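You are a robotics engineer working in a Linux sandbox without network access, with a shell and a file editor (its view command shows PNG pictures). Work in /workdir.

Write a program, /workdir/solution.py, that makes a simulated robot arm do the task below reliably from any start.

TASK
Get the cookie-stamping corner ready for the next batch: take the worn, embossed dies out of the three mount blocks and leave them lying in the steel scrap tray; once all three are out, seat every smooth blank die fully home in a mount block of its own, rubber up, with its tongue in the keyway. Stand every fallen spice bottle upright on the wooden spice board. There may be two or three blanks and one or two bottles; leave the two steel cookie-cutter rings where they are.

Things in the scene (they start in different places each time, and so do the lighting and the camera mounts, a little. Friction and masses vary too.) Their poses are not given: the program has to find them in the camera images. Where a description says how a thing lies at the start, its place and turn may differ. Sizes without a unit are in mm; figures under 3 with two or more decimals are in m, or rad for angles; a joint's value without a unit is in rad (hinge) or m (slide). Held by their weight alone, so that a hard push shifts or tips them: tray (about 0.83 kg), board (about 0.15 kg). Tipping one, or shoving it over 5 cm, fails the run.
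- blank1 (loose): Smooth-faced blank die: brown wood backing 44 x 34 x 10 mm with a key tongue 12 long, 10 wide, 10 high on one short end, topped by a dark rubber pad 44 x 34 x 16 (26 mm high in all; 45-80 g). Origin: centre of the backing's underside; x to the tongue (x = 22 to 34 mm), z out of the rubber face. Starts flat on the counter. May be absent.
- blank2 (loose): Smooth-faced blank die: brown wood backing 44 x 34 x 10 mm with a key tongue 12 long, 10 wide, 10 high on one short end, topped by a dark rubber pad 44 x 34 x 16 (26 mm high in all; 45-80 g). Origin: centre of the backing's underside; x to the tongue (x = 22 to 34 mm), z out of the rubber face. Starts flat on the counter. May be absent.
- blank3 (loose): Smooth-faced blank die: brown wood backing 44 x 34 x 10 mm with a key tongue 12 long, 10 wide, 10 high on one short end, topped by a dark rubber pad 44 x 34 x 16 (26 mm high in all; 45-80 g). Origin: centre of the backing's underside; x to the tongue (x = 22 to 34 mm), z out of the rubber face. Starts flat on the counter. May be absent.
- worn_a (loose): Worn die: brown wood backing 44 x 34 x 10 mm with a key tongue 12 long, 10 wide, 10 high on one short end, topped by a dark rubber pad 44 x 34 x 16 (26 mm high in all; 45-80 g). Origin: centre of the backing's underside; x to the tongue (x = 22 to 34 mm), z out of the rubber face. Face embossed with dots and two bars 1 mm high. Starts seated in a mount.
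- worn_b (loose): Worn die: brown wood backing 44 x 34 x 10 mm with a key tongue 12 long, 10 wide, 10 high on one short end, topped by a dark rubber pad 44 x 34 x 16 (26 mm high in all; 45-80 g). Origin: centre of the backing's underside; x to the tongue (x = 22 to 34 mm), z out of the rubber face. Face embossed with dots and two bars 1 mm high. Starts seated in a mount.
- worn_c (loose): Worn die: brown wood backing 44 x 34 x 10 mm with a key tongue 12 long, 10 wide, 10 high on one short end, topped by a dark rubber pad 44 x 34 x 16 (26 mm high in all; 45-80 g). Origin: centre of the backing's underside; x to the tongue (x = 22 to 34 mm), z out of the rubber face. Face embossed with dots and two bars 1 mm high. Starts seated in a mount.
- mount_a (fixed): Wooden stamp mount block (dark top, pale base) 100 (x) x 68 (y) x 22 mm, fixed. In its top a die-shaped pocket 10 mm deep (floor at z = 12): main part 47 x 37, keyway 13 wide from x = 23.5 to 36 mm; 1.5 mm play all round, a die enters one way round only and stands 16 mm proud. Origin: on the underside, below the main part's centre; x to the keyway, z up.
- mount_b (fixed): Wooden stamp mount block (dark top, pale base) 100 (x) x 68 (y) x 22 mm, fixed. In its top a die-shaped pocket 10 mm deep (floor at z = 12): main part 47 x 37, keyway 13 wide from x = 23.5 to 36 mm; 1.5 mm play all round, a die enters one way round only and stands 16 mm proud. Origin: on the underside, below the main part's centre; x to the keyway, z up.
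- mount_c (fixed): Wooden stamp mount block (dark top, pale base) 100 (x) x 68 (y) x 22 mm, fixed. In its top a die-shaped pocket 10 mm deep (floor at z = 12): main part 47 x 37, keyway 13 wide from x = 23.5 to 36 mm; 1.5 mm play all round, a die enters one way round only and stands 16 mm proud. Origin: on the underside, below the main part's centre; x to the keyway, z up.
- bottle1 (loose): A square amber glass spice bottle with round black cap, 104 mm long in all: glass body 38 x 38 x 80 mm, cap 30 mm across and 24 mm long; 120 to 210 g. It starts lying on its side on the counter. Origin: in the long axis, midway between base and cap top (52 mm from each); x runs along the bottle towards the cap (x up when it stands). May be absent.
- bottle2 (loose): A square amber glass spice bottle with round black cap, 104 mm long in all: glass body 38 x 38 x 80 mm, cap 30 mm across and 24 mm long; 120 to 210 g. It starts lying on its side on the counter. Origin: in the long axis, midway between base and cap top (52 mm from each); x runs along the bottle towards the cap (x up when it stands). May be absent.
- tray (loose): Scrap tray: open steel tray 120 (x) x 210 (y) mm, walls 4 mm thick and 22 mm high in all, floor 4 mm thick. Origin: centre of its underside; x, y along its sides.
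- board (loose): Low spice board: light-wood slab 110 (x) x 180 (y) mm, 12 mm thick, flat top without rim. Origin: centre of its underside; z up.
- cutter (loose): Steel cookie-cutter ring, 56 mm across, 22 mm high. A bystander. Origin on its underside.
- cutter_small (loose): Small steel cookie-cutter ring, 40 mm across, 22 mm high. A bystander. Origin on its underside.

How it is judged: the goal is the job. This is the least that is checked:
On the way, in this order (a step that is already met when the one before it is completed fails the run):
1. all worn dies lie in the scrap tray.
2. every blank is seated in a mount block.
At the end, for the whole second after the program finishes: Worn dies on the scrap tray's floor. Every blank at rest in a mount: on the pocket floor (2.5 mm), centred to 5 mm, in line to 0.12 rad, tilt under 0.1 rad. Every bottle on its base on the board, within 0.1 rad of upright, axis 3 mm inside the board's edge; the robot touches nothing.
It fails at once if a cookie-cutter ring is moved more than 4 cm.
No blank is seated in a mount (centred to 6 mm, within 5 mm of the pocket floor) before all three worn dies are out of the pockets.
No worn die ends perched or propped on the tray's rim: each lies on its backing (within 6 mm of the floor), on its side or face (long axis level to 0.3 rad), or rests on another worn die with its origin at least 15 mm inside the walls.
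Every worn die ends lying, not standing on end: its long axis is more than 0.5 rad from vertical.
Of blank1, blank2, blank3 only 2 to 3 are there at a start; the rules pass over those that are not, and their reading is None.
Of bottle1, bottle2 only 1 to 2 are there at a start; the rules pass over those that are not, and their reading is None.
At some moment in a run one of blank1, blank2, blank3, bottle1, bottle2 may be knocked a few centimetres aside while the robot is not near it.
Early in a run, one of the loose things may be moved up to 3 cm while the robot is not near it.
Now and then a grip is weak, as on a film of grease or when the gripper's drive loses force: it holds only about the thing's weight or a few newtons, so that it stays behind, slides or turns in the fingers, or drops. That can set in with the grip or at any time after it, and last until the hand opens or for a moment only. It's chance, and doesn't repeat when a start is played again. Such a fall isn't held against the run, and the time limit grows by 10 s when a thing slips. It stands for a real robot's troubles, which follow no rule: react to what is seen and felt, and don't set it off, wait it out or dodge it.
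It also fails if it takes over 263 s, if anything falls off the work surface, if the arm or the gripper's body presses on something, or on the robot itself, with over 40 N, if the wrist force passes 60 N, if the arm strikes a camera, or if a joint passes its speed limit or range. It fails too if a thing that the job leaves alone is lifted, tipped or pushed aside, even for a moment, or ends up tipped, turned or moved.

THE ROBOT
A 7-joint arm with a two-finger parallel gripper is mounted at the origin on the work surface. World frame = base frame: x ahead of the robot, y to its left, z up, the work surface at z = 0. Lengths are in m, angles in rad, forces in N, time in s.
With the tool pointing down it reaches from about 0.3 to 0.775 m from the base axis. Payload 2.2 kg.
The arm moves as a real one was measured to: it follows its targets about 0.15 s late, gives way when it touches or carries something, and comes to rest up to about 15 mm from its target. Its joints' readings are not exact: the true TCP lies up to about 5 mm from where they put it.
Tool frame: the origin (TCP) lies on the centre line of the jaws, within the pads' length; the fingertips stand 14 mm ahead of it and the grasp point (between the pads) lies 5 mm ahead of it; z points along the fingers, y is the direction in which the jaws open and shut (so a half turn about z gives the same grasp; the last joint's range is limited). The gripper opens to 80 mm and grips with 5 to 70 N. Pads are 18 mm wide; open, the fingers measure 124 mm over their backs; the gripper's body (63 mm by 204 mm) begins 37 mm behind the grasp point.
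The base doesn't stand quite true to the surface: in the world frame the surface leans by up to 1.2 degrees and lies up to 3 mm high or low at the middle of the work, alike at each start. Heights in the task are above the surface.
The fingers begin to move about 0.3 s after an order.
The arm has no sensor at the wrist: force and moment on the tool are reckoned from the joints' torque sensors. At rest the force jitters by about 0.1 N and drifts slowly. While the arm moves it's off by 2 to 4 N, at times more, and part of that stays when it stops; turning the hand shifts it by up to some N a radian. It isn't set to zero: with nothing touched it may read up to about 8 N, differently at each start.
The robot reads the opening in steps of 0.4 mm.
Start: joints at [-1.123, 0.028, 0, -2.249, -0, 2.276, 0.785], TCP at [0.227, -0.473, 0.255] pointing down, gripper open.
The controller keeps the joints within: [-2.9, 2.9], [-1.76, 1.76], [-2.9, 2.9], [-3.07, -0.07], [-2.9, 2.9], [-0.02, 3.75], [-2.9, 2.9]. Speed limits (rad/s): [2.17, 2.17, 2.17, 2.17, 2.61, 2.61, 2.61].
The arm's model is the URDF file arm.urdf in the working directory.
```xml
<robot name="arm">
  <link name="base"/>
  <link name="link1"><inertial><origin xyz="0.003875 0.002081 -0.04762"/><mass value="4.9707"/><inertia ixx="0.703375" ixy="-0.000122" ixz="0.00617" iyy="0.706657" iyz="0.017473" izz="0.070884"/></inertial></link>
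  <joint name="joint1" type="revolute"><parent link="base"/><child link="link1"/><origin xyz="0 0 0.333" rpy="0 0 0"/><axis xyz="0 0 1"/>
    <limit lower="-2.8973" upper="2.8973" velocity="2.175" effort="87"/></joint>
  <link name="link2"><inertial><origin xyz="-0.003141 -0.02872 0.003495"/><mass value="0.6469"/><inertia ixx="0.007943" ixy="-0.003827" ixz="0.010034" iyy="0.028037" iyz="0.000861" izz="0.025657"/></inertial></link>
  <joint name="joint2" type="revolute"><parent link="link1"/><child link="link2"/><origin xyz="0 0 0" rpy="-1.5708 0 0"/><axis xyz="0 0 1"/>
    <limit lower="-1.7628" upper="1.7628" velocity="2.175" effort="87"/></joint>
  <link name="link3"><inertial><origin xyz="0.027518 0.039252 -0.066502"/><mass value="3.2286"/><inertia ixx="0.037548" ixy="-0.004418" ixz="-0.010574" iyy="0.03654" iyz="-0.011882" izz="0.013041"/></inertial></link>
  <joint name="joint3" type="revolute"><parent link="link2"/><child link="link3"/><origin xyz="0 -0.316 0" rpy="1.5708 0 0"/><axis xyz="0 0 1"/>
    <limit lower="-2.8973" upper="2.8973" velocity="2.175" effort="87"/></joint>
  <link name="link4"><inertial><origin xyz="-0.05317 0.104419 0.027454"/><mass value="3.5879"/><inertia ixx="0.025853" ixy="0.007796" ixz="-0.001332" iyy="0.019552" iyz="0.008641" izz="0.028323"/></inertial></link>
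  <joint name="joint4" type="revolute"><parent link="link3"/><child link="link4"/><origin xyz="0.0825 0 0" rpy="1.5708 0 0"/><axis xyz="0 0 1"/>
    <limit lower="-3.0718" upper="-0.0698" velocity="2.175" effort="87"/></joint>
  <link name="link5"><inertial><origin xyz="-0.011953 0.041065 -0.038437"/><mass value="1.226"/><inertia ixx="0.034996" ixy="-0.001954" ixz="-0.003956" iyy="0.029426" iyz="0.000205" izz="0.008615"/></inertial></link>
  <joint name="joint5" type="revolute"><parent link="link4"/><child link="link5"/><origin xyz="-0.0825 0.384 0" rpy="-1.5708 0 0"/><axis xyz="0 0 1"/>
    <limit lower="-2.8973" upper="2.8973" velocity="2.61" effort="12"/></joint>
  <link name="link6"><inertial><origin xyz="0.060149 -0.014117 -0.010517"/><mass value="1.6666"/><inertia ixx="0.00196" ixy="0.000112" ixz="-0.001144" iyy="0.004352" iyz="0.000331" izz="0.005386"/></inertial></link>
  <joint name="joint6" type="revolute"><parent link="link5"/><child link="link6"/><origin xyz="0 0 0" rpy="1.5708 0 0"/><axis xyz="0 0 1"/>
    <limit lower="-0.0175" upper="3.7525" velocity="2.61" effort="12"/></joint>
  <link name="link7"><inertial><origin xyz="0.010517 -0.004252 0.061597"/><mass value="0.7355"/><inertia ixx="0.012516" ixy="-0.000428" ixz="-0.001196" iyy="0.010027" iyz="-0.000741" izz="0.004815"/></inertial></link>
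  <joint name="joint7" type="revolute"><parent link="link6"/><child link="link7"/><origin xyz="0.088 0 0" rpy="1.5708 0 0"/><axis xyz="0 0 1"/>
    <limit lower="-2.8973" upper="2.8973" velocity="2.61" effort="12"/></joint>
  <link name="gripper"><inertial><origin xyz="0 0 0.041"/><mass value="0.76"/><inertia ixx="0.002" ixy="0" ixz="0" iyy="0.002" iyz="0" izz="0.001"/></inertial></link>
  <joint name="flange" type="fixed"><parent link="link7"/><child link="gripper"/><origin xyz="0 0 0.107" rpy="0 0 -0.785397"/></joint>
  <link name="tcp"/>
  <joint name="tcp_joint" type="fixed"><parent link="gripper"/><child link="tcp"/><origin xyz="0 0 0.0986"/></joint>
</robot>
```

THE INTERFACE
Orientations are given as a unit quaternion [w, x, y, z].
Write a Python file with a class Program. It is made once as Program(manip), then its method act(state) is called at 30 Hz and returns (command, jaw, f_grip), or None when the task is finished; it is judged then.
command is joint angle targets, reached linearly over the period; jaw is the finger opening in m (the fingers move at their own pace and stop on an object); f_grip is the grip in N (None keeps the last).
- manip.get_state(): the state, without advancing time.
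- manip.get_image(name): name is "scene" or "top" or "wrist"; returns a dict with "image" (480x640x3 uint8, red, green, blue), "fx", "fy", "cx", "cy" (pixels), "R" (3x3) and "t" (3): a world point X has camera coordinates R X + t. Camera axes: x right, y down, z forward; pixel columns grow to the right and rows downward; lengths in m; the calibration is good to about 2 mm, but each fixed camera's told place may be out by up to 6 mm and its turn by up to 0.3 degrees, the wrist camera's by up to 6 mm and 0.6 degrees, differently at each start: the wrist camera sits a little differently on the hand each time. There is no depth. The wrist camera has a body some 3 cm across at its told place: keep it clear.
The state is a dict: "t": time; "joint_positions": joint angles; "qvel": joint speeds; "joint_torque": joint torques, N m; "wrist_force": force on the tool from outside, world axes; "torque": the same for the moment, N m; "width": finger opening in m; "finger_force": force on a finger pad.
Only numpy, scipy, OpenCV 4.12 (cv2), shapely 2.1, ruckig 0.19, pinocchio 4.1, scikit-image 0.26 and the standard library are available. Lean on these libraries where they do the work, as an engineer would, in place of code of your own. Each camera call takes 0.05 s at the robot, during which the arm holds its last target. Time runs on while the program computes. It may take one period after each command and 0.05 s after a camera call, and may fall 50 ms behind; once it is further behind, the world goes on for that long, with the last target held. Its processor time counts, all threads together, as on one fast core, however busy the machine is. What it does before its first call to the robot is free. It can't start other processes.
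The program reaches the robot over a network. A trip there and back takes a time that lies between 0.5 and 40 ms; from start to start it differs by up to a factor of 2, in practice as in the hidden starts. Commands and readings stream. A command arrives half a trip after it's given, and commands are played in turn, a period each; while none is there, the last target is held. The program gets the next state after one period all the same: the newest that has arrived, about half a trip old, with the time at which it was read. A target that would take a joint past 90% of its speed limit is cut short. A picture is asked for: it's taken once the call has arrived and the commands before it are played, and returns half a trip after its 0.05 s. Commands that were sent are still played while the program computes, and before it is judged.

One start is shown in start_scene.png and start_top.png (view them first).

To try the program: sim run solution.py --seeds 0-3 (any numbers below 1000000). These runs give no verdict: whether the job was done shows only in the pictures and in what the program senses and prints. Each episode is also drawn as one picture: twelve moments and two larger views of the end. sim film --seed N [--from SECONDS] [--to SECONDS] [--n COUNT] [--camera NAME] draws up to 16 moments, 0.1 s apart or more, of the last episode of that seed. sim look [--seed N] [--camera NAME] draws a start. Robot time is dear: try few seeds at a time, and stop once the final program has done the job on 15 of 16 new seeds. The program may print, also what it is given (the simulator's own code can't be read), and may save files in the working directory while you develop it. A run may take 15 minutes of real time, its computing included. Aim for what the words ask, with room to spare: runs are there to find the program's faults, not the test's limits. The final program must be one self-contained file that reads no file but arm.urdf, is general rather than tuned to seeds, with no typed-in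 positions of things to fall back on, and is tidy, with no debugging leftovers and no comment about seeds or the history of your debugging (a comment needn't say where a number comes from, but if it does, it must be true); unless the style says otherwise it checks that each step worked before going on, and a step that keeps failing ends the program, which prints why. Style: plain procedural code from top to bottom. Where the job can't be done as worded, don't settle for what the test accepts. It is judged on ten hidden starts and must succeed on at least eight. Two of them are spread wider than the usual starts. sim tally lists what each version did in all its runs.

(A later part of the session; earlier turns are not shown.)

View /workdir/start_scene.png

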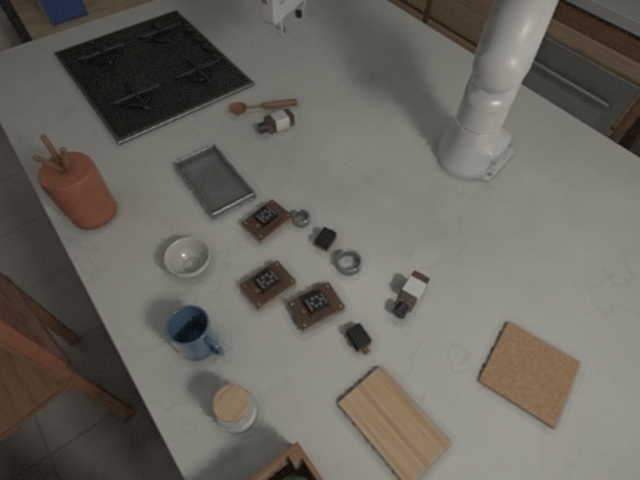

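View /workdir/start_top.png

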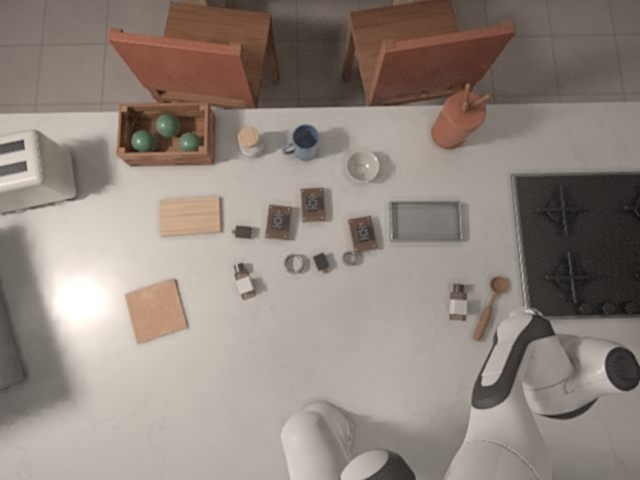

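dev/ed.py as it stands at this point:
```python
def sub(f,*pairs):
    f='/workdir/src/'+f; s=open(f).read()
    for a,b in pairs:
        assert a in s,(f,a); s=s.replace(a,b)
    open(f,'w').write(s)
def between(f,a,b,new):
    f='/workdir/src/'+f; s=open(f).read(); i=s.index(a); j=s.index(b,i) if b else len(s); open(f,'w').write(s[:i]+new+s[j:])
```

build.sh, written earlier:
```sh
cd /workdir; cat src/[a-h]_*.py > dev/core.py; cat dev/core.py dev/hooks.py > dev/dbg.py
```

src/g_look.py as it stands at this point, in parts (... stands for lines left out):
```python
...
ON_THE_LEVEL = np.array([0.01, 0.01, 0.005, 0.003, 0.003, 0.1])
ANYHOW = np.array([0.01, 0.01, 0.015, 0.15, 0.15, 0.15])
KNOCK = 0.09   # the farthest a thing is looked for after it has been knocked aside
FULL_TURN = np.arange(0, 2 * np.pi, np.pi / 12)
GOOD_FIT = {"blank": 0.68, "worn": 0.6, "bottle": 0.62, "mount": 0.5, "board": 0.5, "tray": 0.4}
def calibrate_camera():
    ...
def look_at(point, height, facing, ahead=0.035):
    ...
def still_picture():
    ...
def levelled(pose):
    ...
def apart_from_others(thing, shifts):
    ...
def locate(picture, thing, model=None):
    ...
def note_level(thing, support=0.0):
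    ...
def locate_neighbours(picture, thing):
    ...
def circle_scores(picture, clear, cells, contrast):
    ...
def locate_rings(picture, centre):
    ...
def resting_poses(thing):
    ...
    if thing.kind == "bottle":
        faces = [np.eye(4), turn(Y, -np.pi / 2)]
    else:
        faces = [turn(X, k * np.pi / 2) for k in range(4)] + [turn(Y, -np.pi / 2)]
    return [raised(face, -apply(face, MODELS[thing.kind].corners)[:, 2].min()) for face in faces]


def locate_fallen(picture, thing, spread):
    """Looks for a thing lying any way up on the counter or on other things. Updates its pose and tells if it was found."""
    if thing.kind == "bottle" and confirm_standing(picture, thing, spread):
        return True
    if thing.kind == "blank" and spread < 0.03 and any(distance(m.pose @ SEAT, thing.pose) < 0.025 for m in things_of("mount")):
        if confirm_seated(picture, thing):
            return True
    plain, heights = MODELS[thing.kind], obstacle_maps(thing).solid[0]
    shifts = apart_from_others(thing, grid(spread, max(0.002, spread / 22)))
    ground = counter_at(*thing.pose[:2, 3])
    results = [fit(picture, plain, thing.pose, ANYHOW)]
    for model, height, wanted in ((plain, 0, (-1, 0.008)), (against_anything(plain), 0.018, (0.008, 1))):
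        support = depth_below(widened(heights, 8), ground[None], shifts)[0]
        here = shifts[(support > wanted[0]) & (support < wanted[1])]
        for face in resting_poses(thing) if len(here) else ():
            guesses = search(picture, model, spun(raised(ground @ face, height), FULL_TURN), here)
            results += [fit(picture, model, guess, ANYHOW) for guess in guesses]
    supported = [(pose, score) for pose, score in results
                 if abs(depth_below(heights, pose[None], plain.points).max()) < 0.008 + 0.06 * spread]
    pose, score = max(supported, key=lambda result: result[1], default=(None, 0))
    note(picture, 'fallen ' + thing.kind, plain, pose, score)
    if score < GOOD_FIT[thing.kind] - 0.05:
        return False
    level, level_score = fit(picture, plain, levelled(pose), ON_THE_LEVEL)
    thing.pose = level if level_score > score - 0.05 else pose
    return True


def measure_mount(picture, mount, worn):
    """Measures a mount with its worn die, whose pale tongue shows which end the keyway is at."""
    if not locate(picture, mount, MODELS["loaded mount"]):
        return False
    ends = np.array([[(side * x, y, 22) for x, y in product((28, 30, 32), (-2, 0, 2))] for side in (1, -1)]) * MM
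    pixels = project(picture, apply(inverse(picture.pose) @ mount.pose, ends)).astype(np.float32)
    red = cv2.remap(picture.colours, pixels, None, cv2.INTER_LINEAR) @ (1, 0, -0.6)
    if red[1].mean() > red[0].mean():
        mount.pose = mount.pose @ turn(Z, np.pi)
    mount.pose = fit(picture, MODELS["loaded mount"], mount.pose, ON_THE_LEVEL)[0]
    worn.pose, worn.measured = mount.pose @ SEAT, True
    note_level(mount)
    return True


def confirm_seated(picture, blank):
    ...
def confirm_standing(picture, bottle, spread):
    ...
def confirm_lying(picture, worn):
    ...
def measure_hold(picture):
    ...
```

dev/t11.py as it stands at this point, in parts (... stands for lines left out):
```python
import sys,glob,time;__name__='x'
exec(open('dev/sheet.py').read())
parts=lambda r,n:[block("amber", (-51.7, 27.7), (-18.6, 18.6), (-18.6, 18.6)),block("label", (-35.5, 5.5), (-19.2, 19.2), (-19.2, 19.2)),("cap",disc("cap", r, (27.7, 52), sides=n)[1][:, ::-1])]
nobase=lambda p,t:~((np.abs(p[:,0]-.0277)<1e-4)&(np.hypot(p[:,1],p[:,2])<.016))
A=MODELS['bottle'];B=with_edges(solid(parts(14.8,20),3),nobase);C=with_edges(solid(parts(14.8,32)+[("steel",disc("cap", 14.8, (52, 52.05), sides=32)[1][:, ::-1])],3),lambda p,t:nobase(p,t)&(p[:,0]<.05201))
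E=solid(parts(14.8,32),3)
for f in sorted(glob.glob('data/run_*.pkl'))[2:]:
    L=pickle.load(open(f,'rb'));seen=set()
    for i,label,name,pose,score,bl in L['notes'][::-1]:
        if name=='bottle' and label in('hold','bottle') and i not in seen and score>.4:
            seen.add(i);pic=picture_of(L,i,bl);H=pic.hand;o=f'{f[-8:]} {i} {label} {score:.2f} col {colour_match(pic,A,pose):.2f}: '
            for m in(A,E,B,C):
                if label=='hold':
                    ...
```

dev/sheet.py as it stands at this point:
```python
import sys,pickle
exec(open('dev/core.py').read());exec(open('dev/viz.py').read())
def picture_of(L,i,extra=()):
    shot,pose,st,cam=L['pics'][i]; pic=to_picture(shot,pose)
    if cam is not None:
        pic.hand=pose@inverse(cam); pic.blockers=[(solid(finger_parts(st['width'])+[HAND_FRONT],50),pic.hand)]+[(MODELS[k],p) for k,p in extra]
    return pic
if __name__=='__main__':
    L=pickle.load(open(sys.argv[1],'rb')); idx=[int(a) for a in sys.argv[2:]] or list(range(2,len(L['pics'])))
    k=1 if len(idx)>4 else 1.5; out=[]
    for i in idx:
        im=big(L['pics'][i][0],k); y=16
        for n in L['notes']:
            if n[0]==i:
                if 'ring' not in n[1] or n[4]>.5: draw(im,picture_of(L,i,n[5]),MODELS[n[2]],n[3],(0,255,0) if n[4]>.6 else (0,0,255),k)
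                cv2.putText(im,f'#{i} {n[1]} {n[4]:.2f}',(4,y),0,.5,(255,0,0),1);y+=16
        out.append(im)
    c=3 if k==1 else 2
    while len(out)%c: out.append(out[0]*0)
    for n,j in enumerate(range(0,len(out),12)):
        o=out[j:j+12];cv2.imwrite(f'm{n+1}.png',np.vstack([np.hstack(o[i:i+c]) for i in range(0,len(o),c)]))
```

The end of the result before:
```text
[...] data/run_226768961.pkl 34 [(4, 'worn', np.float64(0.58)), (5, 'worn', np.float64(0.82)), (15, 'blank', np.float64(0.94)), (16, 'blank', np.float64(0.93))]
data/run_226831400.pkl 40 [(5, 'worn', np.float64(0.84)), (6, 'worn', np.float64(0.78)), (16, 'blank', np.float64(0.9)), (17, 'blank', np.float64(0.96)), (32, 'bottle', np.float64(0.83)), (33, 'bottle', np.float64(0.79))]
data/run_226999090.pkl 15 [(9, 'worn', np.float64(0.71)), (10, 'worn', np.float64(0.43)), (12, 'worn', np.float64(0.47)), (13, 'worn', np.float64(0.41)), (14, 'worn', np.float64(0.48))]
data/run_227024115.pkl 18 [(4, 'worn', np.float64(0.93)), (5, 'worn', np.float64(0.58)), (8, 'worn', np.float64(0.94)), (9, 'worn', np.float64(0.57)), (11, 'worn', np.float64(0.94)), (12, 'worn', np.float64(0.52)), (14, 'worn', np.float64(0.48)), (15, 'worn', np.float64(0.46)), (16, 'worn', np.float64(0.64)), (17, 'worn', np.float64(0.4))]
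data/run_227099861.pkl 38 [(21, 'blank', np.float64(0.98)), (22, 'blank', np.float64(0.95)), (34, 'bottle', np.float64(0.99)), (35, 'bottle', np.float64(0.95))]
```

```bash
cd /workdir/dev; export OMP_NUM_THREADS=1; python - <<'EOF'
from ed import *
between('g_look.py','def locate_fallen','def measure_mount','''def variants(picture, kind, pose):
    """Poses that look much like the given one: end for end, tilted, nearer or farther."""
    middle = apply(pose, MODELS[kind].parts[0].mean(axis=0))
    away = (middle - picture.pose[:3, 3]) / np.linalg.norm(middle - picture.pose[:3, 3])
    changes = [turn(axis, 0.3) for axis in (X, -X, Y, -Y)] + [shift(*away * depth) for depth in (-0.01, 0, 0.01)]
    ends = [np.eye(4), turn(pose[:3, :3] @ up_axis(pose), np.pi)]
    return [shift(*middle) @ change @ end @ shift(*-middle) @ pose for change, end in product(changes, ends)]


def locate_fallen(picture, thing, spread):
    """Looks for a thing lying any way up on the counter or on other things. Updates its pose and tells if it was found."""
    if thing.kind == "bottle" and confirm_standing(picture, thing, spread):
        return True
    if thing.kind == "blank" and spread < 0.03 and any(distance(m.pose @ SEAT, thing.pose) < 0.025 for m in things_of("mount")):
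        if confirm_seated(picture, thing):
            return True
    plain, ground, heights = MODELS[thing.kind], counter_at(*thing.pose[:2, 3]), obstacle_maps(thing).solid[0]
    highest, lowest = widened(heights, 5), -widened(-heights, 5)

    def model_at(pose):
        return against_anything(plain) if depth_below(highest, ground[None], (pose - ground)[None, :3, 3] * (1, 1, 0)) > 0.003 else plain

    def judged(guess, freedom=ANYHOW):
        """A fit, marked down where it floats above its support or is sunk into it."""
        pose, score = fit(picture, model_at(guess), guess, freedom)
        sunk, afloat = depth_below(np.array([lowest, highest]), pose[None], plain.points).max(axis=(1, 2)) * (1, -1)
        return pose, score - 20 * max(0, max(sunk, afloat) - 0.005 - 0.06 * spread)

    shifts = apart_from_others(thing, grid(spread, max(0.002, spread / 22)))
    on_others = depth_below(highest, ground[None], shifts)[0] > 0.008
    results = [judged(thing.pose)]
    for model, height, here in ((plain, 0, shifts[~on_others]), (against_anything(plain), 0.018, shifts[on_others])):
        for face in resting_poses(thing) if len(here) else ():
            results += map(judged, search(picture, model, spun(raised(ground @ face, height), FULL_TURN), here))
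    for pose in [thing.pose] * (spread < 0.03) + [pose for pose, _ in sorted(results, key=lambda result: -result[1])[:2]]:
        results += map(judged, search(picture, model_at(pose), variants(picture, thing.kind, pose), grid(0.01, 0.001), 5))
    pose, score = max(results, key=lambda result: result[1])
    note(picture, 'fallen ' + thing.kind, plain, pose, score)
    if score < GOOD_FIT[thing.kind]:
        return False
    level, level_score = judged(levelled(pose), ON_THE_LEVEL)
    thing.pose = level if level_score > score - 0.05 else pose
    return True


''')
EOF
cat > t11.py <<'EOF'
import sys,pickle,glob,time
exec(open('dev/sheet.py').read().split("if __name__")[0])
out=[];NOTES=[]
def note(picture,label,model,pose,score): NOTES.append((label,model,pose,score))
files=sys.argv[1:] or sorted(glob.glob('data/run_*.pkl'))
for f in files:
    L=pickle.load(open(f,'rb'))
    world.things=[];world.levels=[];world.clutter=np.zeros(IN_REACH.shape,bool);world.edges=world.clutter
    for k,p in L['world']:
        if k not in MOVABLE: add_thing(k,p)
    for n in L['notes']:
        if n[1]=='mount' and n[4]>.6: world.levels.append(tuple(n[3][:3,3]))
    prev=None
    for n in L['notes']:
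        if 'fallen' not in n[1]: continue
        pic=picture_of(L,n[0]); high=pic.hand[2,3]>.18
        th=Thing(kind=n[2],measured=True,pose=counter_at(*apply(pic.hand,np.array([.01,.0033,.22]))[:2]) if high or prev is None or prev.kind!=n[2] else prev.pose)
        t0=time.process_time(); ok=locate_fallen(pic,th,.11 if high else .02); prev=th if ok else None
        l,m,p,s=NOTES[-1]
        print(len(out),f[-13:-4],n[0],n[2],'high' if high else 'close',f'old {n[4]:.2f} new {s:.2f}',l,ok,desc(th.pose),f'{time.process_time()-t0:.1f}s')
        im=big(L['pics'][n[0]][0],1); draw(im,pic,m,p,(0,255,0) if ok else (0,0,255),1); cv2.putText(im,f'{len(out)} {s:.2f}',(4,24),0,.9,(255,0,0),2); out.append(cv2.resize(im,(480,360),interpolation=cv2.INTER_AREA))
while len(out)%4: out.append(out[0]*0)
for n,j in enumerate(range(0,len(out),20)):
    o=out[j:j+20];cv2.imwrite(f'm{n+1}.png',np.vstack([np.hstack(o[i:i+4]) for i in range(0,len(o),4)]))
EOF
cd ..; sh dev/build.sh; python dev/t11.py
```

```text
0 225696266 20 blank high old 0.98 new 1.00 fallen blank True [ 393.9  -72.5   -2.1    1.3    2.  1516.6] 2.1s
1 225696266 21 blank close old 0.93 new 0.97 fallen blank True [ 392.9  -68.9   -3.2   77.7    2.7 1518. ] 0.9s
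2 226096555 20 blank close old 0.66 new 0.91 fallen blank True [ 694.4  152.8   13.9   -5.9   -0.8 -244.1] 0.9s
3 226096555 22 blank high old 0.69 new 0.85 fallen blank True [ 695.4  150.6   23.2  -30.1  159.2 -229.4] 2.3s
rival 0.77
4 226096555 23 blank close old 0.66 new 0.98 seated True [ 694.1  153.4   10.9   -5.4   -2.4 -236.8] 0.1s
5 226314103 26 bottle high old 0.83 new 0.87 standing True [  699.7  -212.9    65.  -1555.1 -1568.9  2841.6] 0.4s
6 226314103 27 bottle close old 0.83 new 0.91 standing True [  699.7  -212.5    65.8 -1349.2 -1569.   2631.6] 0.1s
7 226314103 29 bottle high old 0.79 new 0.76 fallen bottle True [ 396.3  259.6   17.     2.2  -19.1 -774.6] 1.4s
8 226314103 30 bottle close old 0.94 new 0.72 fallen bottle True [ 395.7  262.    15.8   -1.6   -1.5 -771.9] 0.8s
9 226314103 33 bottle high old 0.82 new 0.93 standing True [  657.8  -260.9    65.2 -1581.2 -1568.7  2608.1] 0.4s
10 226314103 34 bottle close old 0.80 new 0.86 standing True [  657.5  -259.8    65.1 -1400.5 -1568.1  2392.5] 0.1s
11 226516910 26 bottle close old 0.47 new 0.93 standing True [  585.3   422.     61.9 -1473.  -1567.8  2303.4] 0.1s
12 226516910 27 bottle high old 0.84 new 0.91 standing True [  585.6   421.5    62.8 -1382.9 -1567.8  2185.6] 0.3s
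13 226516910 28 bottle close old 0.75 new 0.93 standing True [  585.    421.8    62.9 -1234.8 -1566.6  2051.7] 0.1s
14 226520138 23 bottle close old 0.63 new 0.88 standing True [  632.   -174.8    65.4  -910.5 -1567.8  1155.5] 0.1s
15 226520138 26 bottle close old 0.81 new 0.78 fallen bottle True [  630.9  -173.     61.5 -1385.2 -1540.6  1627.1] 0.6s
rival 0.87
16 226575005 16 blank close old 0.63 new 0.75 seated True [565.9   5.4  11.2  -8.   -5.9 -66.2] 0.1s
17 226575005 17 blank high old 0.85 new 1.00 fallen blank True [ 461.4  -78.    -1.3   -3.3   -1.7 -417.5] 2.3s
18 226575005 18 blank close old 0.81 new 0.35 fallen blank False [ 461.4  -78.    -1.3   -3.3   -1.7 -417.5] 0.6s
rival 0.79
19 226575005 20 blank close old 0.74 new 0.74 seated True [565.9   5.4  11.2  -8.   -5.9 -66.2] 0.1s
20 226575005 33 bottle high old 0.42 new 0.90 standing True [  469.9  -404.2    67.9 -1651.1 -1566.8  1777.4] 0.4s
21 226575005 34 bottle high old 0.75 new 0.89 standing True [  470.2  -404.5    68.2 -1546.8 -1566.5  1703.5] 0.4s
22 226575005 35 bottle close old 0.44 new 0.92 standing True [  470.5  -404.1    68.2 -1612.  -1566.4  1822.1] 0.1s
23 226575005 37 bottle high old 0.32 new 0.30 fallen bottle False [ 359.2 -352.5    1.3   -3.7   -0.1    0. ] 1.4s
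24 226575005 38 bottle high old 0.21 new 0.17 fallen bottle False [ 175.  -493.4    1.8   -3.7   -0.1    0. ] 1.3s
25 226575005 39 bottle high old 0.02 new 0.58 fallen bottle False [614.3 -22.7   0.1  -3.7  -0.1   0. ] 1.5s
26 226722891 8 worn high old 0.53 new 0.46 fallen worn False [ 574.  -150.9    0.5   -0.7   -1.4    0. ] 2.8s
27 226722891 10 worn high old 0.48 new 0.56 fallen worn False [ 402.2 -134.8    0.2   -0.7   -1.4    0. ] 2.9s
28 226722891 11 worn high old 0.57 new 0.61 fallen worn True [ 581.6  154.7   41.  3140.4    1.  1805.1] 2.9s
29 226722891 12 worn close old 0.24 new 0.49 fallen worn False [ 581.6  154.7   41.  3140.4    1.  1805.1] 1.7s
30 226722891 13 worn high old 0.35 new 0.46 fallen worn False [ 152.1 -500.6    0.1   -0.7   -1.4    0. ] 2.4s
31 226768961 4 worn high old 0.58 new 0.86 fallen worn True [  671.7   280.     30.7 -3136.7    -0.5 -3027.7] 2.7s
32 226768961 5 worn close old 0.82 new 0.91 fallen worn True [  669.9   282.6    26.4  3134.8    -2.7 -3042.5] 1.2s
33 226768961 15 blank high old 0.94 new 0.95 fallen blank True [ 647.1   32.4   18.6   -4.1   -2.9 -654.5] 2.2s
34 226768961 16 blank close old 0.93 new 0.93 fallen blank True [ 647.1   35.7   20.3   -3.9   -2.9 -654.7] 0.9s
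35 226831400 5 worn high old 0.84 new 1.00 fallen worn True [  609.3   357.4    24.5 -3138.      0.2  2935.2] 2.8s
36 226831400 6 worn close old 0.78 new 1.00 fallen worn True [  608.8   358.5    27.1 -3136.8    -0.   2941.9] 1.2s
37 226831400 16 blank high old 0.90 new 0.94 fallen blank True [ 605.6 -187.9   23.5   -3.5    0.1 -126.8] 2.3s
rival 0.98
38 226831400 17 blank close old 0.96 new 0.98 fallen blank True [ 608.4 -186.9   15.7  -25.3 -238.8 -120.5] 1.1s
39 226831400 32 bottle high old 0.83 new 0.99 fallen bottle True [ 349.3 -195.    20.1   -2.7    3.4  753.5] 1.4s
40 226831400 33 bottle close old 0.79 new 0.92 fallen bottle True [ 350.5 -192.    19.5   -2.3    3.5  758.2] 0.7s
41 226999090 9 worn high old 0.71 new 0.94 fallen worn True [ 700.1  -90.    18.4 -447.5  -31.1  -87.1] 2.9s
42 226999090 10 worn close old 0.43 new 0.97 fallen worn True [ 699.8  -87.2   19.5 -441.   -45.2  -83.1] 1.3s
43 226999090 12 worn high old 0.47 new 0.57 fallen worn False [ 422.9 -150.7    0.3   -0.9   -1.6    0. ] 2.7s
44 226999090 13 worn high old 0.41 new 0.59 fallen worn False [532.6  94.8   0.2  -0.9  -1.6   0. ] 2.7s
45 226999090 14 worn high old 0.48 new 0.50 fallen worn False [ 152.2 -527.4    0.1   -0.9   -1.6    0. ] 2.3s
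46 227024115 4 worn high old 0.93 new 1.00 fallen worn True [  680.8   268.9    25.2 -3140.3     0.5 -3071.9] 2.8s
47 227024115 5 worn close old 0.58 new 0.76 fallen worn True [  676.9   270.5    24.7 -3140.4    -1.1 -3071.3] 1.7s
48 227024115 8 worn high old 0.94 new 0.95 fallen worn True [  680.3   260.3    19.5 -3140.5     0.4 -3086.3] 2.7s
49 227024115 9 worn close old 0.57 new 0.82 fallen worn True [  681.2   264.3    24.2 -3118.6  -149.4 -3085.6] 1.7s
50 227024115 11 worn high old 0.94 new 0.99 fallen worn True [  680.8   260.6    21.1 -3140.6     0.4 -3087.4] 2.7s
51 227024115 12 worn close old 0.52 new 0.80 fallen worn True [  681.4   264.3    24.4 -3123.6  -159.6 -3087.9] 1.7s
52 227024115 14 worn high old 0.48 new 0.93 fallen worn True [  539.5  -200.6    46.4 -3124.9   -84.1 -1356.6] 2.7s
53 227024115 15 worn high old 0.46 new 0.47 fallen worn False [ 423.7 -505.5    1.3   -1.    -0.4    0. ] 2.8s
54 227024115 16 worn high old 0.64 new 0.87 fallen worn True [ 494.4  122.2    5.1    1.2    0.3 3056.5] 2.9s
55 227024115 17 worn close old 0.40 new 0.74 fallen worn True [496.1 125.   10.4  -1.6  -0.7 -77.7] 1.4s
56 227099861 21 blank high old 0.98 new 0.98 fallen blank True [ 653.6  120.2   17.1   -4.    -1.  -544. ] 2.3s
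57 227099861 22 blank close old 0.95 new 0.97 fallen blank True [ 652.6  122.1   18.6   -4.1   -1.  -549.1] 0.9s
58 227099861 34 bottle high old 0.99 new 0.99 fallen bottle True [ 438.7  299.1   17.     1.7    3.7 1728.7] 1.3s
59 227099861 35 bottle close old 0.95 new 0.96 fallen bottle True [ 437.   300.2   16.2    2.     3.9 1731.9] 0.7s
```

View /workdir/m1.png

View /workdir/m2.png

View /workdir/m3.png

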